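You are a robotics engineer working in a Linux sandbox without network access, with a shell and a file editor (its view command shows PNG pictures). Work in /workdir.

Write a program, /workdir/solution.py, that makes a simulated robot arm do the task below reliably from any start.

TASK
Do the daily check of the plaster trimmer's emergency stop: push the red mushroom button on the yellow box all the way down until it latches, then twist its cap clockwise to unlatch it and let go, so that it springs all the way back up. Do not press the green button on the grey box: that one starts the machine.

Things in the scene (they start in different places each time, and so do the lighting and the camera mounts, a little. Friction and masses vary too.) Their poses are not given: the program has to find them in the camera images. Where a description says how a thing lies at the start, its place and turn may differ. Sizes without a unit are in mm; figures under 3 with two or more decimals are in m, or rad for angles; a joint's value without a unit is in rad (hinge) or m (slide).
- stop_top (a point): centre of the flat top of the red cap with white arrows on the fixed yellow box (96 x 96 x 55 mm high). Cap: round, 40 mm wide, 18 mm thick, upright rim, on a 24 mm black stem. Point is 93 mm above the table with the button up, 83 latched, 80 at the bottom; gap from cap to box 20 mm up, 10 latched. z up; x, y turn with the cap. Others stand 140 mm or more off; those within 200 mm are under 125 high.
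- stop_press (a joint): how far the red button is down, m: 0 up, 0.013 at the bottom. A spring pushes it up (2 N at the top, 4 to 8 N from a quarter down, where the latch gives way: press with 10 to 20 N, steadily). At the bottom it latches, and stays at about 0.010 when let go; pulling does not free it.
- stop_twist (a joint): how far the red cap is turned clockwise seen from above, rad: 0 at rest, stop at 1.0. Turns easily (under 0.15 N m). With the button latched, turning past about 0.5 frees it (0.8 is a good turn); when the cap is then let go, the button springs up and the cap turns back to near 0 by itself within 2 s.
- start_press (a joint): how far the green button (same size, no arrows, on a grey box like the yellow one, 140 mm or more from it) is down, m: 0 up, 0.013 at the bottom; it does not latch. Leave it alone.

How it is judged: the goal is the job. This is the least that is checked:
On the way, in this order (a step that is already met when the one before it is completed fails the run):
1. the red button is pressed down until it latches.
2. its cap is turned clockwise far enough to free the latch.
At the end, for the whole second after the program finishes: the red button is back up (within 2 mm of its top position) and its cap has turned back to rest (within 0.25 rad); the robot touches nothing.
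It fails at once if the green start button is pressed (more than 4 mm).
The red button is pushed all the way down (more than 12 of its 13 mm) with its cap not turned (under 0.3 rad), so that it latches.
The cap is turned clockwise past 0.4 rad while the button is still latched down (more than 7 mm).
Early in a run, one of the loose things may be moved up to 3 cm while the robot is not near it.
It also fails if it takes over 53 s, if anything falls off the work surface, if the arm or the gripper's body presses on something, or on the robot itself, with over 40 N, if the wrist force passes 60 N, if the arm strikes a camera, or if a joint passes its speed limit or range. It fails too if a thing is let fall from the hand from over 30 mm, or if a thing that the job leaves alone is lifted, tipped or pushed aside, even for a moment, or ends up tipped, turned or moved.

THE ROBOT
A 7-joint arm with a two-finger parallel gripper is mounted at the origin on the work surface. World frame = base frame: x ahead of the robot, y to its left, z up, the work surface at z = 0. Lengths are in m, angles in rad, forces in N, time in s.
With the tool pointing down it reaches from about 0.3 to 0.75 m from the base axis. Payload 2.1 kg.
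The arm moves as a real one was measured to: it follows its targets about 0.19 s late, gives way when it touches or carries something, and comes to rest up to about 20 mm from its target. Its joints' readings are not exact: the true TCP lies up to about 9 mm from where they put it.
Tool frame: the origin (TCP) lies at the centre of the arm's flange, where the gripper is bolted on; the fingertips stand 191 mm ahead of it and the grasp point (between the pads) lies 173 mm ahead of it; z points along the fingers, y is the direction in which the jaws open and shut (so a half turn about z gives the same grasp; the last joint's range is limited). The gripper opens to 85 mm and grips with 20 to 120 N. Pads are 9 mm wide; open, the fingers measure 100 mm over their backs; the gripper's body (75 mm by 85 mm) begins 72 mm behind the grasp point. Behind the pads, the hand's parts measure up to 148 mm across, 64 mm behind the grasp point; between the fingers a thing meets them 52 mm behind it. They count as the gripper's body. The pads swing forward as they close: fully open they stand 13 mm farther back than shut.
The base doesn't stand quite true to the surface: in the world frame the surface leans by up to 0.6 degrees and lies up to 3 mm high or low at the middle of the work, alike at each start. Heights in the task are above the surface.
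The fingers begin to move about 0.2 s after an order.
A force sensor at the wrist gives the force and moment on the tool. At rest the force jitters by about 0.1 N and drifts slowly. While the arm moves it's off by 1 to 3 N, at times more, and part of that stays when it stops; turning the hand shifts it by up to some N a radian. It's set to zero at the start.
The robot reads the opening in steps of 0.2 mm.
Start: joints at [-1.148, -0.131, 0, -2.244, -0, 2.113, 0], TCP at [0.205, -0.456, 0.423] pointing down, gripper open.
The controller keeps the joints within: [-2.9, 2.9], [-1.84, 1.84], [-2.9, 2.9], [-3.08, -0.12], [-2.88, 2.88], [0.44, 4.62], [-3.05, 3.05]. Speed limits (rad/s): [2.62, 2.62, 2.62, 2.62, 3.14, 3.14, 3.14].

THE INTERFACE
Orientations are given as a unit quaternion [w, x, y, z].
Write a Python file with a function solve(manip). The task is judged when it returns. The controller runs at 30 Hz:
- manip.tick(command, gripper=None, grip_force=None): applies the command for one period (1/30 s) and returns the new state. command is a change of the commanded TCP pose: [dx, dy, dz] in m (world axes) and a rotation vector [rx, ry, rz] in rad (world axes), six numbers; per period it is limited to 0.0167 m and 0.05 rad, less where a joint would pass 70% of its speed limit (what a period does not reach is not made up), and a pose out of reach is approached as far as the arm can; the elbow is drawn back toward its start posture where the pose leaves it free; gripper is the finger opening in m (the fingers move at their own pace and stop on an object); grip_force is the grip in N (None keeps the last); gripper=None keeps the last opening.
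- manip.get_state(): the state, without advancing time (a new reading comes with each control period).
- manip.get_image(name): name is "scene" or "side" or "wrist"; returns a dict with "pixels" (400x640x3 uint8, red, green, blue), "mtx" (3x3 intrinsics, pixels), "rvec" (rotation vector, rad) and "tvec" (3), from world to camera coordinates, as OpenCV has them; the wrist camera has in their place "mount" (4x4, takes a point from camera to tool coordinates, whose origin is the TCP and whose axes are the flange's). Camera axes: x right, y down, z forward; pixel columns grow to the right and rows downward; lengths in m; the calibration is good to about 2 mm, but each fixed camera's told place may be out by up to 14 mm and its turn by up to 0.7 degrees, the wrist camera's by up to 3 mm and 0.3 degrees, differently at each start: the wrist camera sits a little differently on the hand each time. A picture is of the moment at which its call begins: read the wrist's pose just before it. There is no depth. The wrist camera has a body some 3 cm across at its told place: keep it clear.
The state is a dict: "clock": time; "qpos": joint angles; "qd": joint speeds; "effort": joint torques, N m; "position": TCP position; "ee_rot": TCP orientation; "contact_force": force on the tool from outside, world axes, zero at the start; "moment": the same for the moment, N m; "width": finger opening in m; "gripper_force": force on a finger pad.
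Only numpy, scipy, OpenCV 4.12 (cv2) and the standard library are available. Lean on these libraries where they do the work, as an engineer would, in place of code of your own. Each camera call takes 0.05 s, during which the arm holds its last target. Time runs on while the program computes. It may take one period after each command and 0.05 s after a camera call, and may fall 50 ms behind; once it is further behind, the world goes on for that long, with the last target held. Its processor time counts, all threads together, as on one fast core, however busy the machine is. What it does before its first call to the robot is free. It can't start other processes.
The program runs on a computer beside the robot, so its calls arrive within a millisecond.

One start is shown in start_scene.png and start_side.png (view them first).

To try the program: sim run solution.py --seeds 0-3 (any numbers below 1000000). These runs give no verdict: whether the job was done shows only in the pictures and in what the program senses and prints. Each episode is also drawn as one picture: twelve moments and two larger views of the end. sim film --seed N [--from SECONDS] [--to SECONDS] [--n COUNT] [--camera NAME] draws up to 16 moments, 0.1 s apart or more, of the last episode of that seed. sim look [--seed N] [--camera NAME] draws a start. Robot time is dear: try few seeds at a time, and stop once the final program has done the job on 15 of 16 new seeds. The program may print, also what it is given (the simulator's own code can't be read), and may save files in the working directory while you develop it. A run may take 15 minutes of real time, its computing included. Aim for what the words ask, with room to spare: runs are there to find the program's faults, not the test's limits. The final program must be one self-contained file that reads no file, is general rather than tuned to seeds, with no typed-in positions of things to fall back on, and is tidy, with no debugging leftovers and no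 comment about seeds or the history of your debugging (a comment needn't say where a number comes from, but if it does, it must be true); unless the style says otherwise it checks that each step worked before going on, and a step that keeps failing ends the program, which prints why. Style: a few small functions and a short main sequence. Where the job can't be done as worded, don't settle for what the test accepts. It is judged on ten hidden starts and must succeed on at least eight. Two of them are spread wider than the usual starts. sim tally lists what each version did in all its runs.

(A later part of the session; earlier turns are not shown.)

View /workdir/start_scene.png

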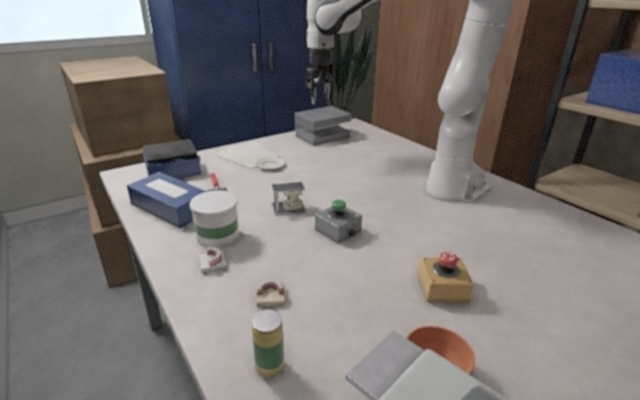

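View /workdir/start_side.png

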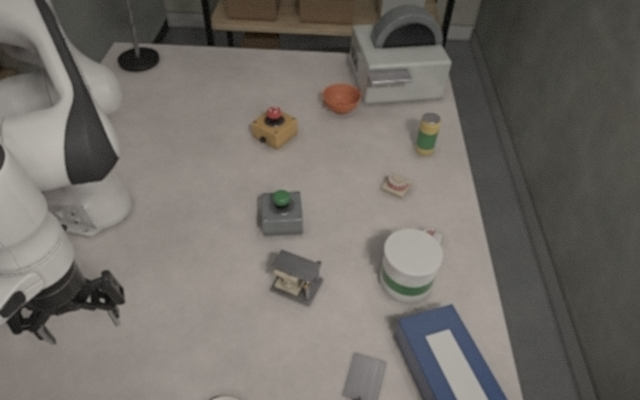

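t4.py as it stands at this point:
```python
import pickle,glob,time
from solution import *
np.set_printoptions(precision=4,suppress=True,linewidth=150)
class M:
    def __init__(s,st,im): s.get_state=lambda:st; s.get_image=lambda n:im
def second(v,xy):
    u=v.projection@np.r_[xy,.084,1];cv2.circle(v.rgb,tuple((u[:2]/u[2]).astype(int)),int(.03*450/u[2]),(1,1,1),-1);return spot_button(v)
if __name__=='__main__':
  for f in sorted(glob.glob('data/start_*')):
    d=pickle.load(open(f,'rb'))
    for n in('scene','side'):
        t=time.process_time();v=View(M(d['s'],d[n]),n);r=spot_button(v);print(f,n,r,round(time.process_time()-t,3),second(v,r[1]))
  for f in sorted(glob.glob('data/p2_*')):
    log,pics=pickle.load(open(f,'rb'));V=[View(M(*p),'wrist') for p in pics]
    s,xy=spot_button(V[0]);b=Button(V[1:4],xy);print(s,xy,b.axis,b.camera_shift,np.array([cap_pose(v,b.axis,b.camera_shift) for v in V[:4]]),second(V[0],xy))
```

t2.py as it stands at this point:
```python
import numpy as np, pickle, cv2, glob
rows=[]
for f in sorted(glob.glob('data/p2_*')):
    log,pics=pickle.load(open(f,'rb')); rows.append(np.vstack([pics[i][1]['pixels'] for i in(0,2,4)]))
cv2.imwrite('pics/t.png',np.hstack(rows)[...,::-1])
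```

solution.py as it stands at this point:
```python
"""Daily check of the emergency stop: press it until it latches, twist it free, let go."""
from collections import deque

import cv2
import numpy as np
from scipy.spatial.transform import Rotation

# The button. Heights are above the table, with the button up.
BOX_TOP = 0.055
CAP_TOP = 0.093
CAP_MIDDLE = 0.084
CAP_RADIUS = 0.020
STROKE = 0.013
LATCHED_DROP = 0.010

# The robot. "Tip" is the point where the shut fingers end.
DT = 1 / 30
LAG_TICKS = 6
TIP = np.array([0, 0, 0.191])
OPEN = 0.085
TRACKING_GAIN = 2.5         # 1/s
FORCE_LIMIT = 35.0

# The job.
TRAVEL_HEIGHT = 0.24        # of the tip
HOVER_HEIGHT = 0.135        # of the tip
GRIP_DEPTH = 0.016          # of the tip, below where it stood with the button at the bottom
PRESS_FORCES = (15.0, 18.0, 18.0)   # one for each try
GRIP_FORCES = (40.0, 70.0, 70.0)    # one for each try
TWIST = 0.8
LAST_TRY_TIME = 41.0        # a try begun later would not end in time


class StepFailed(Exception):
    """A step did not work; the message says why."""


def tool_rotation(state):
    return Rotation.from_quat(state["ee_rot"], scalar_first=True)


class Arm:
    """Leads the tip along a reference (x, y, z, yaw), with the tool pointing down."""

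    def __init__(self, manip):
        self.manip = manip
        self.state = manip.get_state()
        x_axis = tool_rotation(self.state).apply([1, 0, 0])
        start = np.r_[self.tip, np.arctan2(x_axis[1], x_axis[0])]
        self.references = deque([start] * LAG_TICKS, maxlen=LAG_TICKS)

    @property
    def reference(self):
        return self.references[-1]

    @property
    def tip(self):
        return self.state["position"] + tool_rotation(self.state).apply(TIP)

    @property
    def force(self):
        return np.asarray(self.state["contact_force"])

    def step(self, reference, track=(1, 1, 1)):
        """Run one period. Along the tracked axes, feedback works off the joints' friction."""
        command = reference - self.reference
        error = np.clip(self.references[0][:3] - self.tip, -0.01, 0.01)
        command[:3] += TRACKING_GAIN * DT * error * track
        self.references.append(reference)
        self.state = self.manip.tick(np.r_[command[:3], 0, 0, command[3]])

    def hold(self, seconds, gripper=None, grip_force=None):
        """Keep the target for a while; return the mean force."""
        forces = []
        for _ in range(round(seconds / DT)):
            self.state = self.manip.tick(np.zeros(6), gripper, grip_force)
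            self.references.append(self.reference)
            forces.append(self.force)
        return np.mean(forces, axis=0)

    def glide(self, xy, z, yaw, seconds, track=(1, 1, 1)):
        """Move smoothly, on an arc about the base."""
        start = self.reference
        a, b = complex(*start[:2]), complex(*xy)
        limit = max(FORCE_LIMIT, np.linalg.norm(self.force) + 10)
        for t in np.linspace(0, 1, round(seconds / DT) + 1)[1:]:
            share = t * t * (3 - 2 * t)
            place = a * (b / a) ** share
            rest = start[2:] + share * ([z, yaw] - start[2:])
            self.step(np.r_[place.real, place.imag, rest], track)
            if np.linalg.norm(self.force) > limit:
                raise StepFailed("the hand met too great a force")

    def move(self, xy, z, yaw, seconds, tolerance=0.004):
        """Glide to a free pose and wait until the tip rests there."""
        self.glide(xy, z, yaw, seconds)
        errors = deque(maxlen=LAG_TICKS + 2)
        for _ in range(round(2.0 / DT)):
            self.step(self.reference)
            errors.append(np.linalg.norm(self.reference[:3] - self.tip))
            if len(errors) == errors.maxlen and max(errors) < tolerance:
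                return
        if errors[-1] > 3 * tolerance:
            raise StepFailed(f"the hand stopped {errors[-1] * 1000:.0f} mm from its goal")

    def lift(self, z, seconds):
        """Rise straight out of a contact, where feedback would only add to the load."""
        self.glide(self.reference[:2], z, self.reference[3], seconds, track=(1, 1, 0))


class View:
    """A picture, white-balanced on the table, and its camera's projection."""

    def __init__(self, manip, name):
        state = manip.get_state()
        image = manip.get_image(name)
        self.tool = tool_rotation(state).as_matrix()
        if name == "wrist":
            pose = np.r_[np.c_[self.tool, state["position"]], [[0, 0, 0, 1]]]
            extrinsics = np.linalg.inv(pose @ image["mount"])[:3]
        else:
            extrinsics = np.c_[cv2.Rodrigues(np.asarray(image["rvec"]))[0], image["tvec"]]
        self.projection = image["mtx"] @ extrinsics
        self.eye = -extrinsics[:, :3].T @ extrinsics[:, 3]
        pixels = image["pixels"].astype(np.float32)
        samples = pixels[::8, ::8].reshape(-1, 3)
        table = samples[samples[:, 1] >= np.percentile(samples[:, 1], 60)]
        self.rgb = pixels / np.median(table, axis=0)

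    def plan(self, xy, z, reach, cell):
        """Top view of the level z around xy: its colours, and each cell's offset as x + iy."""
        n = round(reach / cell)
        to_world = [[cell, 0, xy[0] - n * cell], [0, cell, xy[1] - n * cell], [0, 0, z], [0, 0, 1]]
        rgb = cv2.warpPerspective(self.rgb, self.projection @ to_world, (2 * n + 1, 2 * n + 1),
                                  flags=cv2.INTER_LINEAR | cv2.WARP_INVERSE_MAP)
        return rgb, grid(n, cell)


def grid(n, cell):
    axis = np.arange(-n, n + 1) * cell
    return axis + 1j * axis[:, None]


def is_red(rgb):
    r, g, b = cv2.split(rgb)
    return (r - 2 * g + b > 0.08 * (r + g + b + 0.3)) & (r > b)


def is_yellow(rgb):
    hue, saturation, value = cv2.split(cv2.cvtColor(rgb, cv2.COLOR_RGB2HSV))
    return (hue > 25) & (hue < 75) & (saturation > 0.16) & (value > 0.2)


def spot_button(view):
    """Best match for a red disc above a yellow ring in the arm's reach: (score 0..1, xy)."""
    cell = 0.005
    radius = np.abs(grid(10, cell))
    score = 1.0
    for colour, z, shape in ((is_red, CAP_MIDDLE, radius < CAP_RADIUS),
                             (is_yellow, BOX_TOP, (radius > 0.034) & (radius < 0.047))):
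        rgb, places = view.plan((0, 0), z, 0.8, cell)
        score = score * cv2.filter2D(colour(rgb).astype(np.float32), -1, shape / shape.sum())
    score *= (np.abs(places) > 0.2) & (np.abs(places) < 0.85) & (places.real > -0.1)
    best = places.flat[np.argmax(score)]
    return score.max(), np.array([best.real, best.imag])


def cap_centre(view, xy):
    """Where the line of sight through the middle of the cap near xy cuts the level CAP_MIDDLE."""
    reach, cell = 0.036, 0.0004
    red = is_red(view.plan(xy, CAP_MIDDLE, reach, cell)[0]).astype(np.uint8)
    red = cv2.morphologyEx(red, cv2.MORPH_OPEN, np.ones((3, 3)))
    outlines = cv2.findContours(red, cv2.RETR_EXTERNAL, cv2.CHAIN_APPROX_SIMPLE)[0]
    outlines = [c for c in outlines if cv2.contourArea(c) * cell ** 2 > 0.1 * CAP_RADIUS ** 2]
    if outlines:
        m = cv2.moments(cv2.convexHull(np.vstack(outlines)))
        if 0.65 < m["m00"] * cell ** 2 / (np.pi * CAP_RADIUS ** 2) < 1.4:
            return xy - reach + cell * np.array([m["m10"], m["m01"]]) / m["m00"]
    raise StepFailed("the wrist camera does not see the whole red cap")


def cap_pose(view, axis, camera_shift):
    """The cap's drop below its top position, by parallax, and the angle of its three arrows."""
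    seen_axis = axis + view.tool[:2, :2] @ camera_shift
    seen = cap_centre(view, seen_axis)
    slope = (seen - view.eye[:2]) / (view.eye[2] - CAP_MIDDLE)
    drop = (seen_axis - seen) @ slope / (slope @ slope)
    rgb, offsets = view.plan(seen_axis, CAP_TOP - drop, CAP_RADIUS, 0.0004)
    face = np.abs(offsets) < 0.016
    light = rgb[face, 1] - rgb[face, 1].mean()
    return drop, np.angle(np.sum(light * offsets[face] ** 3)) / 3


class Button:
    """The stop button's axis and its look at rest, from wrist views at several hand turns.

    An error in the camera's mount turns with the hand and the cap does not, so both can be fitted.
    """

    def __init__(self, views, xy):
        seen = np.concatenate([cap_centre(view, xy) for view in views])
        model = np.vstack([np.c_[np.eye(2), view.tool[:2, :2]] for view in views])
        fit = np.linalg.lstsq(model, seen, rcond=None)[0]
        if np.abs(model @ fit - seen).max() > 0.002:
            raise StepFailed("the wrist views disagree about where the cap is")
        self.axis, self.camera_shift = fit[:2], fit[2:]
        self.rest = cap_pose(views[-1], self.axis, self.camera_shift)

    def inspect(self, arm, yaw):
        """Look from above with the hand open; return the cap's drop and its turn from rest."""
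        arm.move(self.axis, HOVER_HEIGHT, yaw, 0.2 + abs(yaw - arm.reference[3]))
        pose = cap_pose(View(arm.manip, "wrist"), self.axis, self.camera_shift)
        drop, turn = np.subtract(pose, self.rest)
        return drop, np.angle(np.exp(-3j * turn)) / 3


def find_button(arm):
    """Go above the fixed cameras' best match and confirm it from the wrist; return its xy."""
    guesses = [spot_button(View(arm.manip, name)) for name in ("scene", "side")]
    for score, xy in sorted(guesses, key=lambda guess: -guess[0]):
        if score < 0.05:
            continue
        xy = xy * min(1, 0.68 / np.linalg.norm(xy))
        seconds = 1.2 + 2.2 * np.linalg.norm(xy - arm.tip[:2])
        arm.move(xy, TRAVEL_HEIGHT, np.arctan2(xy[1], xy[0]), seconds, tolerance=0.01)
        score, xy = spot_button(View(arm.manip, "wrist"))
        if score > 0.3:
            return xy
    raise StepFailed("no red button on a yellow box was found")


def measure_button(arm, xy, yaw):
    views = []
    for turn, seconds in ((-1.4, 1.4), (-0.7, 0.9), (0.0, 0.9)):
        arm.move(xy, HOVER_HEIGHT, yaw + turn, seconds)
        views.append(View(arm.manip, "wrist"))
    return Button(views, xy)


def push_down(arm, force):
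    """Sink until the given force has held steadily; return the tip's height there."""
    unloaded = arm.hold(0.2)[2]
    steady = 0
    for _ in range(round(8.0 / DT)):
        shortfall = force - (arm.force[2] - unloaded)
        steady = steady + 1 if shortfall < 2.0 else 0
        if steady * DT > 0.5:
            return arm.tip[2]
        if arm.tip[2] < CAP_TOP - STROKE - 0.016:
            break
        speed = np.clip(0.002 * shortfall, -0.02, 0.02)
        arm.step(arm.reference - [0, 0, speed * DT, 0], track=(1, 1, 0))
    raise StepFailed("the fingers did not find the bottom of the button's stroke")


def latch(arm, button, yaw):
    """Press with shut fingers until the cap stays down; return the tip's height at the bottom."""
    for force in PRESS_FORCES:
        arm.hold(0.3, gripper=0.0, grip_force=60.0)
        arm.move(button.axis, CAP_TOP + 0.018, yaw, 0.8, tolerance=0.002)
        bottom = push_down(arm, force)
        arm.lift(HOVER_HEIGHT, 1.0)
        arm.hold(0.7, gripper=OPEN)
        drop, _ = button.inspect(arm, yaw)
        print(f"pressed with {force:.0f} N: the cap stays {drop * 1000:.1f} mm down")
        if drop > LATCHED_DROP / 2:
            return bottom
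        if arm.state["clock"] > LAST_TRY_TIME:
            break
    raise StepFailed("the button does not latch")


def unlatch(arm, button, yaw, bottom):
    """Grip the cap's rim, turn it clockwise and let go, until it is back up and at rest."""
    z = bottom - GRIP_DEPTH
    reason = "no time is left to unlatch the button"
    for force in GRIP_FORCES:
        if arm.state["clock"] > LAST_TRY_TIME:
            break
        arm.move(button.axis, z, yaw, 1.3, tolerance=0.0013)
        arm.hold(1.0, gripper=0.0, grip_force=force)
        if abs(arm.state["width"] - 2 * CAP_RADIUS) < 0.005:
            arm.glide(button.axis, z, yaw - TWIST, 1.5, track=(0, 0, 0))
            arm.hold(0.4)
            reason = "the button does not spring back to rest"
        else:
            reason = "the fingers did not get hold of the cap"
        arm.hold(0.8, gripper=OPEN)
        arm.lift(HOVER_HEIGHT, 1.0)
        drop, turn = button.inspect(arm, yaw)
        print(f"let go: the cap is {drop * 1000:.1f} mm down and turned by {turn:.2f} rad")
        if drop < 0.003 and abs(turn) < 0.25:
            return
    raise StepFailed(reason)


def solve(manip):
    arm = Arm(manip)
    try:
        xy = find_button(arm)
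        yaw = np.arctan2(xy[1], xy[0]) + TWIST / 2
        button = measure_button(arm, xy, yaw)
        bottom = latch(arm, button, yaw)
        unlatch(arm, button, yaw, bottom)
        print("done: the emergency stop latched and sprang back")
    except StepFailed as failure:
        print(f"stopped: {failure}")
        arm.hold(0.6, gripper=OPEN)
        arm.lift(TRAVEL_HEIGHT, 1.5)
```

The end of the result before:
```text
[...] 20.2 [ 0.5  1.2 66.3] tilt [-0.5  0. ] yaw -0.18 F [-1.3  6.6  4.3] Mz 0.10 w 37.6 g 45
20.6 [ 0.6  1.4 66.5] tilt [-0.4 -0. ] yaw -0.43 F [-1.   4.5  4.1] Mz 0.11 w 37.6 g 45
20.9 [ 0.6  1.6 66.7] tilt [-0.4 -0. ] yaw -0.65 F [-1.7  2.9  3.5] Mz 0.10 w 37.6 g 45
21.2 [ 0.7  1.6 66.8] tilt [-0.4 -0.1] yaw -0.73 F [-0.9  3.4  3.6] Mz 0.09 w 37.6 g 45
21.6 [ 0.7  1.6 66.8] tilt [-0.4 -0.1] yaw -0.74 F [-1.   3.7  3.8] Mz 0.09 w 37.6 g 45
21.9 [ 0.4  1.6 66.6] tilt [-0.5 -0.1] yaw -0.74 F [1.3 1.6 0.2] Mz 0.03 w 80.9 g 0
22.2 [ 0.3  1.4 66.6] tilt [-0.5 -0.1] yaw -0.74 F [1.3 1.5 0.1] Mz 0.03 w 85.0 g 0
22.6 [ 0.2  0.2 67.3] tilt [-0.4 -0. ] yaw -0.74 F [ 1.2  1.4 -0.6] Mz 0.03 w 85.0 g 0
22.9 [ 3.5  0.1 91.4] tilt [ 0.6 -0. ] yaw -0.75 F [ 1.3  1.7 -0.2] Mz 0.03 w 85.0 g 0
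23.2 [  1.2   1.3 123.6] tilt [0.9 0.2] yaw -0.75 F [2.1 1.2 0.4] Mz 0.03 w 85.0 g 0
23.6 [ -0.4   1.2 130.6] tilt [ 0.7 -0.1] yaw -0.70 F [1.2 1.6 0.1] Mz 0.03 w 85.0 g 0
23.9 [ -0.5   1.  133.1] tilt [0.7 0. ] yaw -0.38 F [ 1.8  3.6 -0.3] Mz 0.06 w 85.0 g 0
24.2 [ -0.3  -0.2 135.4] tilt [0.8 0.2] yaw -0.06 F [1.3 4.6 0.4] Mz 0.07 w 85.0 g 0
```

```bash
cd /workdir; python3 - <<'E'
s=open('solution.py').read()
def rep(a,b):
    global s
    assert a in s,a
    s=s.replace(a,b)
rep("FORCE_LIMIT = 35.0","FORCE_RISE_LIMIT = 20.0     # N, within one move")
rep("max(FORCE_LIMIT, np.linalg.norm(self.force) + 10)","np.linalg.norm(self.force) + FORCE_RISE_LIMIT")
rep("""        for _ in range(round(2.0 / DT)):
            self.step(self.reference)
""","""        for _ in range(round(2.5 / DT)):
            stuck = len(errors) > 3 and min(errors) > tolerance and np.ptp(errors) < 0.0003
            self.step(self.reference, track=3 if stuck else 1)
""")
rep("if errors[-1] > 3 * tolerance:","if errors[-1] > tolerance + 0.005:")
rep("""track=(1, 1, 1)):
        \"\"\"Run one period. Along the tracked axes, feedback works off the joints' friction.\"\"\"""","""track=1):
        \"\"\"Run one period. Feedback, weighted per axis by track, works off the joints' friction.\"\"\"""")
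rep("track=(1, 1, 1)","track=1");rep("track=(0, 0, 0)","track=0")
rep("LAST_TRY_TIME = 41.0","LAST_TRY_TIME = 39.0")
rep("arm.move(button.axis, z, yaw, 1.3, tolerance=0.0013)","arm.move(button.axis, z, yaw, 2.8, tolerance=0.0013)")
rep("yaw, 0.8, tolerance=0.002)","yaw, 1.2, tolerance=0.002)")
rep(s[s.index("def measure_button"):s.index("def push_down")],'''def measure_button(arm, xy, yaw):
    """Look at the cap from close above at three hand turns, ending at the given yaw."""
    for turns in ((-1.4, -0.7, 0.0), (1.0, 0.5, 0.0)):
        views = []
        for turn in turns:
            arm.move(xy, HOVER_HEIGHT, yaw + turn, 0.9 if views else 1.6)
            views.append(View(arm.manip, "wrist"))
        xy = spot_button(views[-1])[1]
        try:
            return Button(views, xy)
        except StepFailed as failure:
            print(failure)
    raise StepFailed("the cap could not be measured")


''')
rep("""        xy = spot_button(views[-1])[1]
        try:
            return Button(views, xy)""","""        try:
            return Button(views, spot_button(views[1])[1])""")
open('solution.py','w').write(s)
E
rm data/run_*; cat solution.py wrap.txt > dev.py; sim run dev.py --seeds 2-5
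cat > t7.py <<'E'
from t4 import *
np.set_printoptions(precision=1)
T=[]
for f in sorted(glob.glob('data/run_*')):
    log,pics=pickle.load(open(f,'rb'))
    V=[View(M(s,i),n) for n,s,i in pics];b=Button(V[3:6],spot_button(V[4])[1])
    tip=lambda s:(s['position']+tool_rotation(s).apply(TIP)-np.r_[b.axis,0])*1e3
    k=[i for i,l in enumerate(log) if l[1]==0.0 and log[i-1][1]!=0.0][1]
    print(f,['%.2f'%spot_button(v)[0] for v in V[:3]],b.camera_shift*1e3,'pre',tip(log[k][2]),'grip',tip(log[k+29][2]),'w',log[k+29][2]['width'],'dF',log[k+29][2]['contact_force']-log[k][2]['contact_force'],'end',tip(log[k+85][2]))
    r=[v.plan(b.axis,.084,.05,.0005)[0] for v in V[3:8]]
    T.append(np.hstack([cv2.drawContours((x*130).clip(0,255).astype('u1'),cv2.findContours(is_red(x).astype('u1'),0,1)[0],-1,(0,255,0)) for x in r]))
cv2.imwrite('pics/t.png',np.vstack(T)[...,::-1])
E
python3 t7.py
```

View /workdir/pics/t.png

```text
seed 2: ran (28.7 s)
  peaks (forces smoothed over 0.04 s; joint_speed as a share of its limit): {'wrist_N': 14.5, 'joint_speed': 0.37}
  printed:
    pressed with 15 N: the cap stays 8.4 mm down
    let go: the cap is -1.3 mm down and turned by 0.02 rad
    done: the emergency stop latched and sprang back
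    log 36757 [0.48247313 0.21785529 0.32624542]
seed 3: ran (26.63 s)
  peaks (forces smoothed over 0.04 s; joint_speed as a share of its limit): {'wrist_N': 14.95, 'joint_speed': 0.35}
  printed:
    pressed with 15 N: the cap stays 7.7 mm down
    let go: the cap is -1.2 mm down and turned by 0.03 rad
    done: the emergency stop latched and sprang back
    log 40470 [ 0.57652375 -0.31023274  0.32634466]
seed 4: ran (28.1 s)
  peaks (forces smoothed over 0.04 s; joint_speed as a share of its limit): {'wrist_N': 17.37, 'joint_speed': 0.35}
  printed:
    pressed with 15 N: the cap stays 7.9 mm down
    let go: the cap is -0.2 mm down and turned by 0.02 rad
    done: the emergency stop latched and sprang back
    log 15837 [0.53883465 0.33514008 0.32648822]
seed 5: ran (27.7 s)
  peaks (forces smoothed over 0.04 s; joint_speed as a share of its limit): {'wrist_N': 16.61, 'joint_speed': 0.37}
  printed:
    pressed with 15 N: the cap stays 8.8 mm down
    let go: the cap is -0.5 mm down and turned by 0.03 rad
    done: the emergency stop latched and sprang back
    log 17302 [0.4294977  0.09868452 0.32656161]
seed 2 drawn, picture: /workdir/pics/film_14_2.png
seed 3 drawn, picture: /workdir/pics/film_14_3.png
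seed 4 drawn, picture: /workdir/pics/film_14_4.png
seed 5 drawn, picture: /workdir/pics/film_14_5.png
4 run
data/run_15837.pkl ['0.48', '0.80', '0.82'] [2.1 0.4] pre [ 0.9  0.6 68.4] grip [ 0.   1.9 68.4] w 0.037297000000000004 dF [-5.  -2.7  4.8] end [ 0.1  1.7 69.3]
data/run_17302.pkl ['0.77', '0.48', '0.87'] [-0.2 -0.1] pre [ 0.1  0.1 66.6] grip [-0.5  1.2 66.4] w 0.037448 dF [-2.4  0.8  5. ] end [-0.6  1.5 66.3]
data/run_36757.pkl ['0.79', '0.61', '0.82'] [ 5.5 -0.4] pre [-1.7 -0.7 68. ] grip [-1.9 -0.1 68.2] w 0.037448 dF [-4.1 -2.1  4.8] end [-2.7  1.7 68.3]
data/run_40470.pkl ['0.78', '0.79', '0.84'] [3.1 0.4] pre [ 0.6 -0.3 67.2] grip [ 1.3  0.8 67.3] w 0.037448 dF [-4.7  2.9  4.6] end [ 1.2  0.8 68.4]
```

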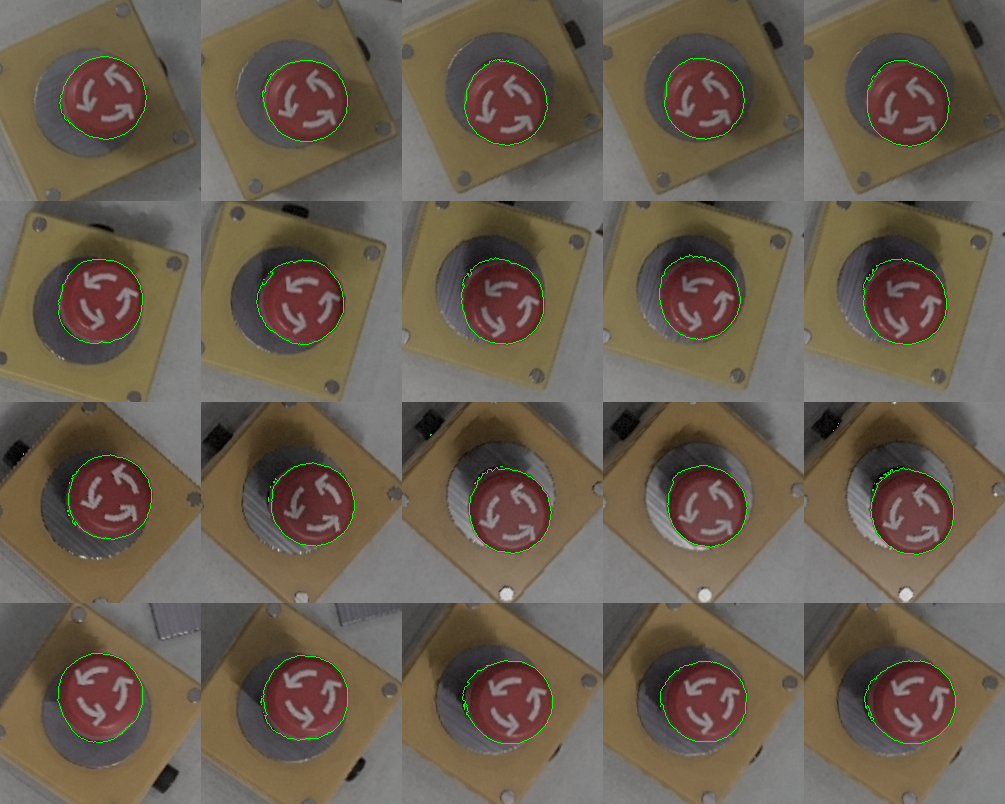

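```bash
cd /workdir; cat > t8.py <<'E'
from t4 import *
import solution
np.set_printoptions(precision=1)
D=[[View(M(s,i),n) for n,s,i in pickle.load(open(f,'rb'))[1]] for f in sorted(glob.glob('data/run_*'))]
for fl,ab in((0,0),(.2,0),(.3,0),(.4,0),(0,.15),(0,.2),(.3,.2)):
    def red(rgb):
        r,g,b=cv2.split(rgb);return (r-2*g+b>np.maximum(ab,.08*(r+g+b+.3)))&(r>b)&(r>fl)
    solution.is_red=red;o=[]
    for V in D:
        b=Button(V[3:6],spot_button(V[4])[1]);o.append([(cap_pose(v,b.axis,b.camera_shift)[0]-b.rest[0])*1e3 for v in V[6:8]]+[min(spot_button(v)[0] for v in V[:2])*100])
    print(fl,ab,*np.array(o).T)
E
python3 t8.py
```

```text
0 0 [7.9 8.8 8.4 7.7] [-0.2 -0.5 -1.3 -1.2] [48.2 48.1 60.7 77.8]
0.2 0 [7.9 9.3 8.9 8.5] [-0.2 -0.5 -1.2 -1.1] [48.2 48.1 60.7 77.8]
0.3 0 [7.9 8.9 8.6 8.1] [-0.5 -0.5 -1.3 -1.3] [48.2 48.1 60.7 77.8]
0.4 0 [8.2 8.5 8.4 8.2] [-0.5 -0.6 -1.4 -0.9] [48.2 48.1 58.2 77.5]
0 0.15 [8.5 8.8 8.5 8.2] [-0.7 -0.6 -1.4 -1.1] [48.2 48.1 52.7 77.5]
0 0.2 [8.5 8.8 8.2 8.4] [-0.8 -0.7 -1.5 -1.2] [33.9 36.8 36.4 73.1]
0.3 0.2 [8.5 8.8 8.2 8.4] [-0.8 -0.7 -1.5 -1.2] [33.9 36.8 36.4 73.1]
```

```bash
cd /workdir; sed -i 's/ \& (r > b)$/ \& (r > b) \& (r > 0.2)/; s/drop < 0.003/drop < 0.002/' solution.py; grep -n "r > 0.2\|drop < " solution.py; sim run solution.py --seeds 100-107 | grep -v "drawn\|printed"
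```

```text
147:    return (r - 2 * g + b > 0.08 * (r + g + b + 0.3)) & (r > b) & (r > 0.2)
299:        if drop < 0.002 and abs(turn) < 0.25:
seed 100: ran (27.93 s)
  peaks (forces smoothed over 0.04 s; joint_speed as a share of its limit): {'wrist_N': 14.4, 'joint_speed': 0.36}
    pressed with 15 N: the cap stays 7.9 mm down
    let go: the cap is -0.8 mm down and turned by 0.03 rad
    done: the emergency stop latched and sprang back
seed 101: ran (27.8 s)
  peaks (forces smoothed over 0.04 s; joint_speed as a share of its limit): {'wrist_N': 15.51, 'joint_speed': 0.35}
    pressed with 15 N: the cap stays 7.3 mm down
    let go: the cap is -1.0 mm down and turned by 0.03 rad
    done: the emergency stop latched and sprang back
seed 102: ran (28.0 s)
  peaks (forces smoothed over 0.04 s; joint_speed as a share of its limit): {'wrist_N': 15.6, 'joint_speed': 0.37}
    pressed with 15 N: the cap stays 8.8 mm down
    let go: the cap is -0.6 mm down and turned by 0.03 rad
    done: the emergency stop latched and sprang back
seed 103: ran (26.13 s)
  peaks (forces smoothed over 0.04 s; joint_speed as a share of its limit): {'wrist_N': 14.16, 'joint_speed': 0.36}
    pressed with 15 N: the cap stays 8.1 mm down
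    let go: the cap is -0.9 mm down and turned by 0.02 rad
    done: the emergency stop latched and sprang back
seed 104: ran (28.2 s)
  peaks (forces smoothed over 0.04 s; joint_speed as a share of its limit): {'wrist_N': 14.95, 'joint_speed': 0.36}
    pressed with 15 N: the cap stays 7.4 mm down
    let go: the cap is -1.4 mm down and turned by 0.03 rad
    done: the emergency stop latched and sprang back
seed 105: ran (27.8 s)
  peaks (forces smoothed over 0.04 s; joint_speed as a share of its limit): {'wrist_N': 16.41, 'joint_speed': 0.35}
    pressed with 15 N: the cap stays 9.4 mm down
    let go: the cap is -0.6 mm down and turned by 0.03 rad
    done: the emergency stop latched and sprang back
seed 106: ran (27.7 s)
  peaks (forces smoothed over 0.04 s; joint_speed as a share of its limit): {'wrist_N': 15.99, 'joint_speed': 0.37}
    pressed with 15 N: the cap stays 9.4 mm down
    let go: the cap is -0.8 mm down and turned by 0.02 rad
    done: the emergency stop latched and sprang back
seed 107: ran (27.87 s)
  peaks (forces smoothed over 0.04 s; joint_speed as a share of its limit): {'wrist_N': 15.37, 'joint_speed': 0.36}
    pressed with 15 N: the cap stays 7.9 mm down
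    let go: the cap is -0.7 mm down and turned by 0.02 rad
    done: the emergency stop latched and sprang back
8 run
```

```bash
cd /workdir; sim run solution.py --seeds 108-115 | grep -v "drawn\|printed"; python3 - <<'E'
import cv2,glob,numpy as np
T=[cv2.resize(cv2.imread(glob.glob(f'pics/film_*_{s}.png')[-1])[675:],(660,248),interpolation=cv2.INTER_AREA) for s in range(100,116)]
cv2.imwrite('pics/t.png',np.hstack([np.vstack(T[:8]),np.vstack(T[8:])]))
E
sim tally; cat solution.py
```

View /workdir/pics/t.png

```text
seed 108: ran (27.57 s)
  peaks (forces smoothed over 0.04 s; joint_speed as a share of its limit): {'wrist_N': 14.94, 'joint_speed': 0.36}
    pressed with 15 N: the cap stays 8.4 mm down
    let go: the cap is -1.8 mm down and turned by 0.02 rad
    done: the emergency stop latched and sprang back
seed 109: ran (27.53 s)
  peaks (forces smoothed over 0.04 s; joint_speed as a share of its limit): {'wrist_N': 15.49, 'joint_speed': 0.37}
    pressed with 15 N: the cap stays 7.7 mm down
    let go: the cap is -0.5 mm down and turned by 0.03 rad
    done: the emergency stop latched and sprang back
seed 110: ran (28.17 s)
  peaks (forces smoothed over 0.04 s; joint_speed as a share of its limit): {'wrist_N': 15.39, 'joint_speed': 0.36}
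    pressed with 15 N: the cap stays 8.6 mm down
    let go: the cap is -1.4 mm down and turned by 0.01 rad
    done: the emergency stop latched and sprang back
seed 111: ran (28.13 s)
  peaks (forces smoothed over 0.04 s; joint_speed as a share of its limit): {'wrist_N': 15.22, 'joint_speed': 0.36}
    pressed with 15 N: the cap stays 7.7 mm down
    let go: the cap is -1.2 mm down and turned by 0.03 rad
    done: the emergency stop latched and sprang back
seed 112: ran (28.37 s)
  peaks (forces smoothed over 0.04 s; joint_speed as a share of its limit): {'wrist_N': 17.36, 'joint_speed': 0.36}
    pressed with 15 N: the cap stays 10.1 mm down
    let go: the cap is -0.5 mm down and turned by 0.02 rad
    done: the emergency stop latched and sprang back
seed 113: ran (28.4 s)
  peaks (forces smoothed over 0.04 s; joint_speed as a share of its limit): {'wrist_N': 14.59, 'joint_speed': 0.35}
    pressed with 15 N: the cap stays 8.3 mm down
    let go: the cap is -0.2 mm down and turned by 0.04 rad
    done: the emergency stop latched and sprang back
seed 114: ran (27.27 s)
  peaks (forces smoothed over 0.04 s; joint_speed as a share of its limit): {'wrist_N': 14.99, 'joint_speed': 0.34}
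    pressed with 15 N: the cap stays 8.8 mm down
    let go: the cap is -1.6 mm down and turned by 0.02 rad
    done: the emergency stop latched and sprang back
seed 115: ran (27.63 s)
  peaks (forces smoothed over 0.04 s; joint_speed as a share of its limit): {'wrist_N': 15.95, 'joint_speed': 0.36}
    pressed with 15 N: the cap stays 8.8 mm down
    let go: the cap is -0.6 mm down and turned by 0.02 rad
    done: the emergency stop latched and sprang back
8 run
version 1, probe.py: 6 runs, on seeds 0-5; peak wrist force 0 N, highest fall 0 mm, largest shift of a thing to be left alone 0 mm
version 2, probe2.py: 2 runs, on seeds 3-4; peak wrist force 1 N, highest fall 0 mm, largest shift of a thing to be left alone 0 mm
version 3, dev.py: 2 runs, on seeds 0-1; peak wrist force 16 N, highest fall 0 mm, largest shift of a thing to be left alone 0 mm
version 4, dev.py: 4 runs, on seeds 2-5; peak wrist force 17 N, highest fall 0 mm, largest shift of a thing to be left alone 0 mm
version 5, solution.py as it stands: 16 runs, on seeds 100-115; peak wrist force 17 N, highest fall 0 mm, largest shift of a thing to be left alone 0 mm
"""Daily check of the emergency stop: press it until it latches, twist it free, let go."""
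from collections import deque

import cv2
import numpy as np
from scipy.spatial.transform import Rotation

# The button. Heights are above the table, with the button up.
BOX_TOP = 0.055
CAP_TOP = 0.093
CAP_MIDDLE = 0.084
CAP_RADIUS = 0.020
STROKE = 0.013
LATCHED_DROP = 0.010

# The robot. "Tip" is the point where the shut fingers end.
DT = 1 / 30
LAG_TICKS = 6
TIP = np.array([0, 0, 0.191])
OPEN = 0.085
TRACKING_GAIN = 2.5         # 1/s
FORCE_RISE_LIMIT = 20.0     # N, within one move

# The job.
TRAVEL_HEIGHT = 0.24        # of the tip
HOVER_HEIGHT = 0.135        # of the tip
GRIP_DEPTH = 0.016          # of the tip, below where it stood with the button at the bottom
PRESS_FORCES = (15.0, 18.0, 18.0)   # one for each try
GRIP_FORCES = (40.0, 70.0, 70.0)    # one for each try
TWIST = 0.8
LAST_TRY_TIME = 39.0        # a try begun later would not end in time


class StepFailed(Exception):
    """A step did not work; the message says why."""


def tool_rotation(state):
    return Rotation.from_quat(state["ee_rot"], scalar_first=True)


class Arm:
    """Leads the tip along a reference (x, y, z, yaw), with the tool pointing down."""

    def __init__(self, manip):
        self.manip = manip
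        self.state = manip.get_state()
        x_axis = tool_rotation(self.state).apply([1, 0, 0])
        start = np.r_[self.tip, np.arctan2(x_axis[1], x_axis[0])]
        self.references = deque([start] * LAG_TICKS, maxlen=LAG_TICKS)

    @property
    def reference(self):
        return self.references[-1]

    @property
    def tip(self):
        return self.state["position"] + tool_rotation(self.state).apply(TIP)

    @property
    def force(self):
        return np.asarray(self.state["contact_force"])

    def step(self, reference, track=1):
        """Run one period. Feedback, weighted per axis by track, works off the joints' friction."""
        command = reference - self.reference
        error = np.clip(self.references[0][:3] - self.tip, -0.01, 0.01)
        command[:3] += TRACKING_GAIN * DT * error * track
        self.references.append(reference)
        self.state = self.manip.tick(np.r_[command[:3], 0, 0, command[3]])

    def hold(self, seconds, gripper=None, grip_force=None):
        """Keep the target for a while; return the mean force."""
        forces = []
        for _ in range(round(seconds / DT)):
            self.state = self.manip.tick(np.zeros(6), gripper, grip_force)
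            self.references.append(self.reference)
            forces.append(self.force)
        return np.mean(forces, axis=0)

    def glide(self, xy, z, yaw, seconds, track=1):
        """Move smoothly, on an arc about the base."""
        start = self.reference
        a, b = complex(*start[:2]), complex(*xy)
        limit = np.linalg.norm(self.force) + FORCE_RISE_LIMIT
        for t in np.linspace(0, 1, round(seconds / DT) + 1)[1:]:
            share = t * t * (3 - 2 * t)
            place = a * (b / a) ** share
            rest = start[2:] + share * ([z, yaw] - start[2:])
            self.step(np.r_[place.real, place.imag, rest], track)
            if np.linalg.norm(self.force) > limit:
                raise StepFailed("the hand met too great a force")

    def move(self, xy, z, yaw, seconds, tolerance=0.004):
        """Glide to a free pose and wait until the tip rests there."""
        self.glide(xy, z, yaw, seconds)
        errors = deque(maxlen=LAG_TICKS + 2)
        for _ in range(round(2.5 / DT)):
            stuck = len(errors) > 3 and min(errors) > tolerance and np.ptp(errors) < 0.0003
            self.step(self.reference, track=3 if stuck else 1)
            errors.append(np.linalg.norm(self.reference[:3] - self.tip))
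            if len(errors) == errors.maxlen and max(errors) < tolerance:
                return
        if errors[-1] > tolerance + 0.005:
            raise StepFailed(f"the hand stopped {errors[-1] * 1000:.0f} mm from its goal")

    def lift(self, z, seconds):
        """Rise straight out of a contact, where feedback would only add to the load."""
        self.glide(self.reference[:2], z, self.reference[3], seconds, track=(1, 1, 0))


class View:
    """A picture, white-balanced on the table, and its camera's projection."""

    def __init__(self, manip, name):
        state = manip.get_state()
        image = manip.get_image(name)
        self.tool = tool_rotation(state).as_matrix()
        if name == "wrist":
            pose = np.r_[np.c_[self.tool, state["position"]], [[0, 0, 0, 1]]]
            extrinsics = np.linalg.inv(pose @ image["mount"])[:3]
        else:
            extrinsics = np.c_[cv2.Rodrigues(np.asarray(image["rvec"]))[0], image["tvec"]]
        self.projection = image["mtx"] @ extrinsics
        self.eye = -extrinsics[:, :3].T @ extrinsics[:, 3]
        pixels = image["pixels"].astype(np.float32)
        samples = pixels[::8, ::8].reshape(-1, 3)
        table = samples[samples[:, 1] >= np.percentile(samples[:, 1], 60)]
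        self.rgb = pixels / np.median(table, axis=0)

    def plan(self, xy, z, reach, cell):
        """Top view of the level z around xy: its colours, and each cell's offset as x + iy."""
        n = round(reach / cell)
        to_world = [[cell, 0, xy[0] - n * cell], [0, cell, xy[1] - n * cell], [0, 0, z], [0, 0, 1]]
        rgb = cv2.warpPerspective(self.rgb, self.projection @ to_world, (2 * n + 1, 2 * n + 1),
                                  flags=cv2.INTER_LINEAR | cv2.WARP_INVERSE_MAP)
        return rgb, grid(n, cell)


def grid(n, cell):
    axis = np.arange(-n, n + 1) * cell
    return axis + 1j * axis[:, None]


def is_red(rgb):
    r, g, b = cv2.split(rgb)
    return (r - 2 * g + b > 0.08 * (r + g + b + 0.3)) & (r > b) & (r > 0.2)


def is_yellow(rgb):
    hue, saturation, value = cv2.split(cv2.cvtColor(rgb, cv2.COLOR_RGB2HSV))
    return (hue > 25) & (hue < 75) & (saturation > 0.16) & (value > 0.2)


def spot_button(view):
    """Best match for a red disc above a yellow ring in the arm's reach: (score 0..1, xy)."""
    cell = 0.005
    radius = np.abs(grid(10, cell))
    score = 1.0
    for colour, z, shape in ((is_red, CAP_MIDDLE, radius < CAP_RADIUS),
                             (is_yellow, BOX_TOP, (radius > 0.034) & (radius < 0.047))):
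        rgb, places = view.plan((0, 0), z, 0.8, cell)
        score = score * cv2.filter2D(colour(rgb).astype(np.float32), -1, shape / shape.sum())
    score *= (np.abs(places) > 0.2) & (np.abs(places) < 0.85) & (places.real > -0.1)
    best = places.flat[np.argmax(score)]
    return score.max(), np.array([best.real, best.imag])


def cap_centre(view, xy):
    """Where the line of sight through the middle of the cap near xy cuts the level CAP_MIDDLE."""
    reach, cell = 0.036, 0.0004
    red = is_red(view.plan(xy, CAP_MIDDLE, reach, cell)[0]).astype(np.uint8)
    red = cv2.morphologyEx(red, cv2.MORPH_OPEN, np.ones((3, 3)))
    outlines = cv2.findContours(red, cv2.RETR_EXTERNAL, cv2.CHAIN_APPROX_SIMPLE)[0]
    outlines = [c for c in outlines if cv2.contourArea(c) * cell ** 2 > 0.1 * CAP_RADIUS ** 2]
    if outlines:
        m = cv2.moments(cv2.convexHull(np.vstack(outlines)))
        if 0.65 < m["m00"] * cell ** 2 / (np.pi * CAP_RADIUS ** 2) < 1.4:
            return xy - reach + cell * np.array([m["m10"], m["m01"]]) / m["m00"]
    raise StepFailed("the wrist camera does not see the whole red cap")


def cap_pose(view, axis, camera_shift):
    """The cap's drop below its top position, by parallax, and the angle of its three arrows."""
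    seen_axis = axis + view.tool[:2, :2] @ camera_shift
    seen = cap_centre(view, seen_axis)
    slope = (seen - view.eye[:2]) / (view.eye[2] - CAP_MIDDLE)
    drop = (seen_axis - seen) @ slope / (slope @ slope)
    rgb, offsets = view.plan(seen_axis, CAP_TOP - drop, CAP_RADIUS, 0.0004)
    face = np.abs(offsets) < 0.016
    light = rgb[face, 1] - rgb[face, 1].mean()
    return drop, np.angle(np.sum(light * offsets[face] ** 3)) / 3


class Button:
    """The stop button's axis and its look at rest, from wrist views at several hand turns.

    An error in the camera's mount turns with the hand and the cap does not, so both can be fitted.
    """

    def __init__(self, views, xy):
        seen = np.concatenate([cap_centre(view, xy) for view in views])
        model = np.vstack([np.c_[np.eye(2), view.tool[:2, :2]] for view in views])
        fit = np.linalg.lstsq(model, seen, rcond=None)[0]
        if np.abs(model @ fit - seen).max() > 0.002:
            raise StepFailed("the wrist views disagree about where the cap is")
        self.axis, self.camera_shift = fit[:2], fit[2:]
        self.rest = cap_pose(views[-1], self.axis, self.camera_shift)

    def inspect(self, arm, yaw):
        """Look from above with the hand open; return the cap's drop and its turn from rest."""
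        arm.move(self.axis, HOVER_HEIGHT, yaw, 0.2 + abs(yaw - arm.reference[3]))
        pose = cap_pose(View(arm.manip, "wrist"), self.axis, self.camera_shift)
        drop, turn = np.subtract(pose, self.rest)
        return drop, np.angle(np.exp(-3j * turn)) / 3


def find_button(arm):
    """Go above the fixed cameras' best match and confirm it from the wrist; return its xy."""
    guesses = [spot_button(View(arm.manip, name)) for name in ("scene", "side")]
    for score, xy in sorted(guesses, key=lambda guess: -guess[0]):
        if score < 0.05:
            continue
        xy = xy * min(1, 0.68 / np.linalg.norm(xy))
        seconds = 1.2 + 2.2 * np.linalg.norm(xy - arm.tip[:2])
        arm.move(xy, TRAVEL_HEIGHT, np.arctan2(xy[1], xy[0]), seconds, tolerance=0.01)
        score, xy = spot_button(View(arm.manip, "wrist"))
        if score > 0.3:
            return xy
    raise StepFailed("no red button on a yellow box was found")


def measure_button(arm, xy, yaw):
    """Look at the cap from close above at three hand turns, ending at the given yaw."""
    for turns in ((-1.4, -0.7, 0.0), (1.0, 0.5, 0.0)):
        views = []
        for turn in turns:
            arm.move(xy, HOVER_HEIGHT, yaw + turn, 0.9 if views else 1.6)
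            views.append(View(arm.manip, "wrist"))
        try:
            return Button(views, spot_button(views[1])[1])
        except StepFailed as failure:
            print(failure)
    raise StepFailed("the cap could not be measured")


def push_down(arm, force):
    """Sink until the given force has held steadily; return the tip's height there."""
    unloaded = arm.hold(0.2)[2]
    steady = 0
    for _ in range(round(8.0 / DT)):
        shortfall = force - (arm.force[2] - unloaded)
        steady = steady + 1 if shortfall < 2.0 else 0
        if steady * DT > 0.5:
            return arm.tip[2]
        if arm.tip[2] < CAP_TOP - STROKE - 0.016:
            break
        speed = np.clip(0.002 * shortfall, -0.02, 0.02)
        arm.step(arm.reference - [0, 0, speed * DT, 0], track=(1, 1, 0))
    raise StepFailed("the fingers did not find the bottom of the button's stroke")


def latch(arm, button, yaw):
    """Press with shut fingers until the cap stays down; return the tip's height at the bottom."""
    for force in PRESS_FORCES:
        arm.hold(0.3, gripper=0.0, grip_force=60.0)
        arm.move(button.axis, CAP_TOP + 0.018, yaw, 1.2, tolerance=0.002)
        bottom = push_down(arm, force)
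        arm.lift(HOVER_HEIGHT, 1.0)
        arm.hold(0.7, gripper=OPEN)
        drop, _ = button.inspect(arm, yaw)
        print(f"pressed with {force:.0f} N: the cap stays {drop * 1000:.1f} mm down")
        if drop > LATCHED_DROP / 2:
            return bottom
        if arm.state["clock"] > LAST_TRY_TIME:
            break
    raise StepFailed("the button does not latch")


def unlatch(arm, button, yaw, bottom):
    """Grip the cap's rim, turn it clockwise and let go, until it is back up and at rest."""
    z = bottom - GRIP_DEPTH
    reason = "no time is left to unlatch the button"
    for force in GRIP_FORCES:
        if arm.state["clock"] > LAST_TRY_TIME:
            break
        arm.move(button.axis, z, yaw, 2.8, tolerance=0.0013)
        arm.hold(1.0, gripper=0.0, grip_force=force)
        if abs(arm.state["width"] - 2 * CAP_RADIUS) < 0.005:
            arm.glide(button.axis, z, yaw - TWIST, 1.5, track=0)
            arm.hold(0.4)
            reason = "the button does not spring back to rest"
        else:
            reason = "the fingers did not get hold of the cap"
        arm.hold(0.8, gripper=OPEN)
        arm.lift(HOVER_HEIGHT, 1.0)
        drop, turn = button.inspect(arm, yaw)
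        print(f"let go: the cap is {drop * 1000:.1f} mm down and turned by {turn:.2f} rad")
        if drop < 0.002 and abs(turn) < 0.25:
            return
    raise StepFailed(reason)


def solve(manip):
    arm = Arm(manip)
    try:
        xy = find_button(arm)
        yaw = np.arctan2(xy[1], xy[0]) + TWIST / 2
        button = measure_button(arm, xy, yaw)
        bottom = latch(arm, button, yaw)
        unlatch(arm, button, yaw, bottom)
        print("done: the emergency stop latched and sprang back")
    except StepFailed as failure:
        print(f"stopped: {failure}")
        arm.hold(0.6, gripper=OPEN)
        arm.lift(TRAVEL_HEIGHT, 1.5)
```

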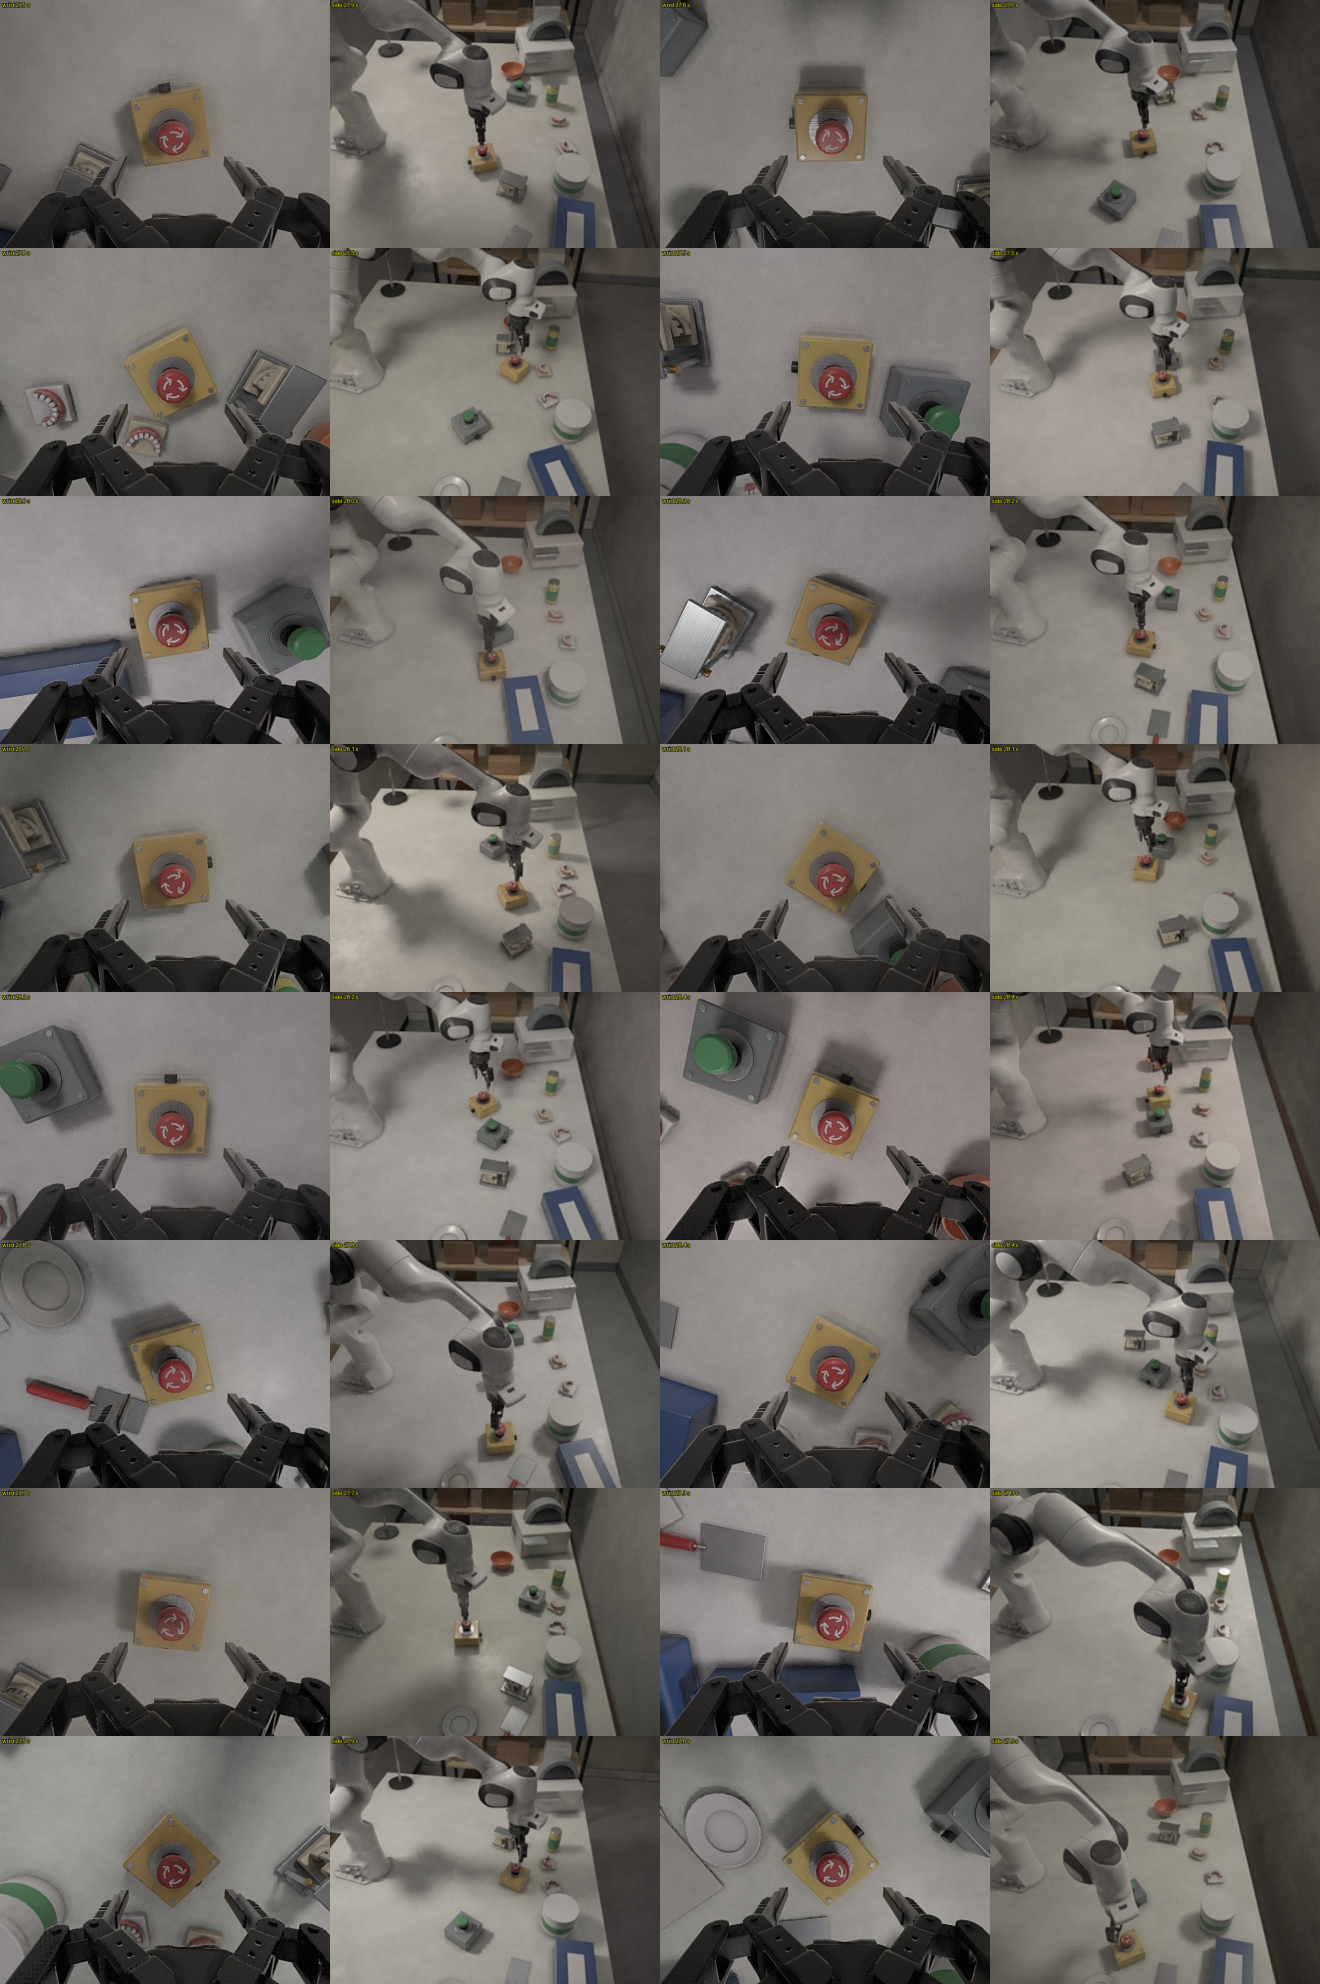

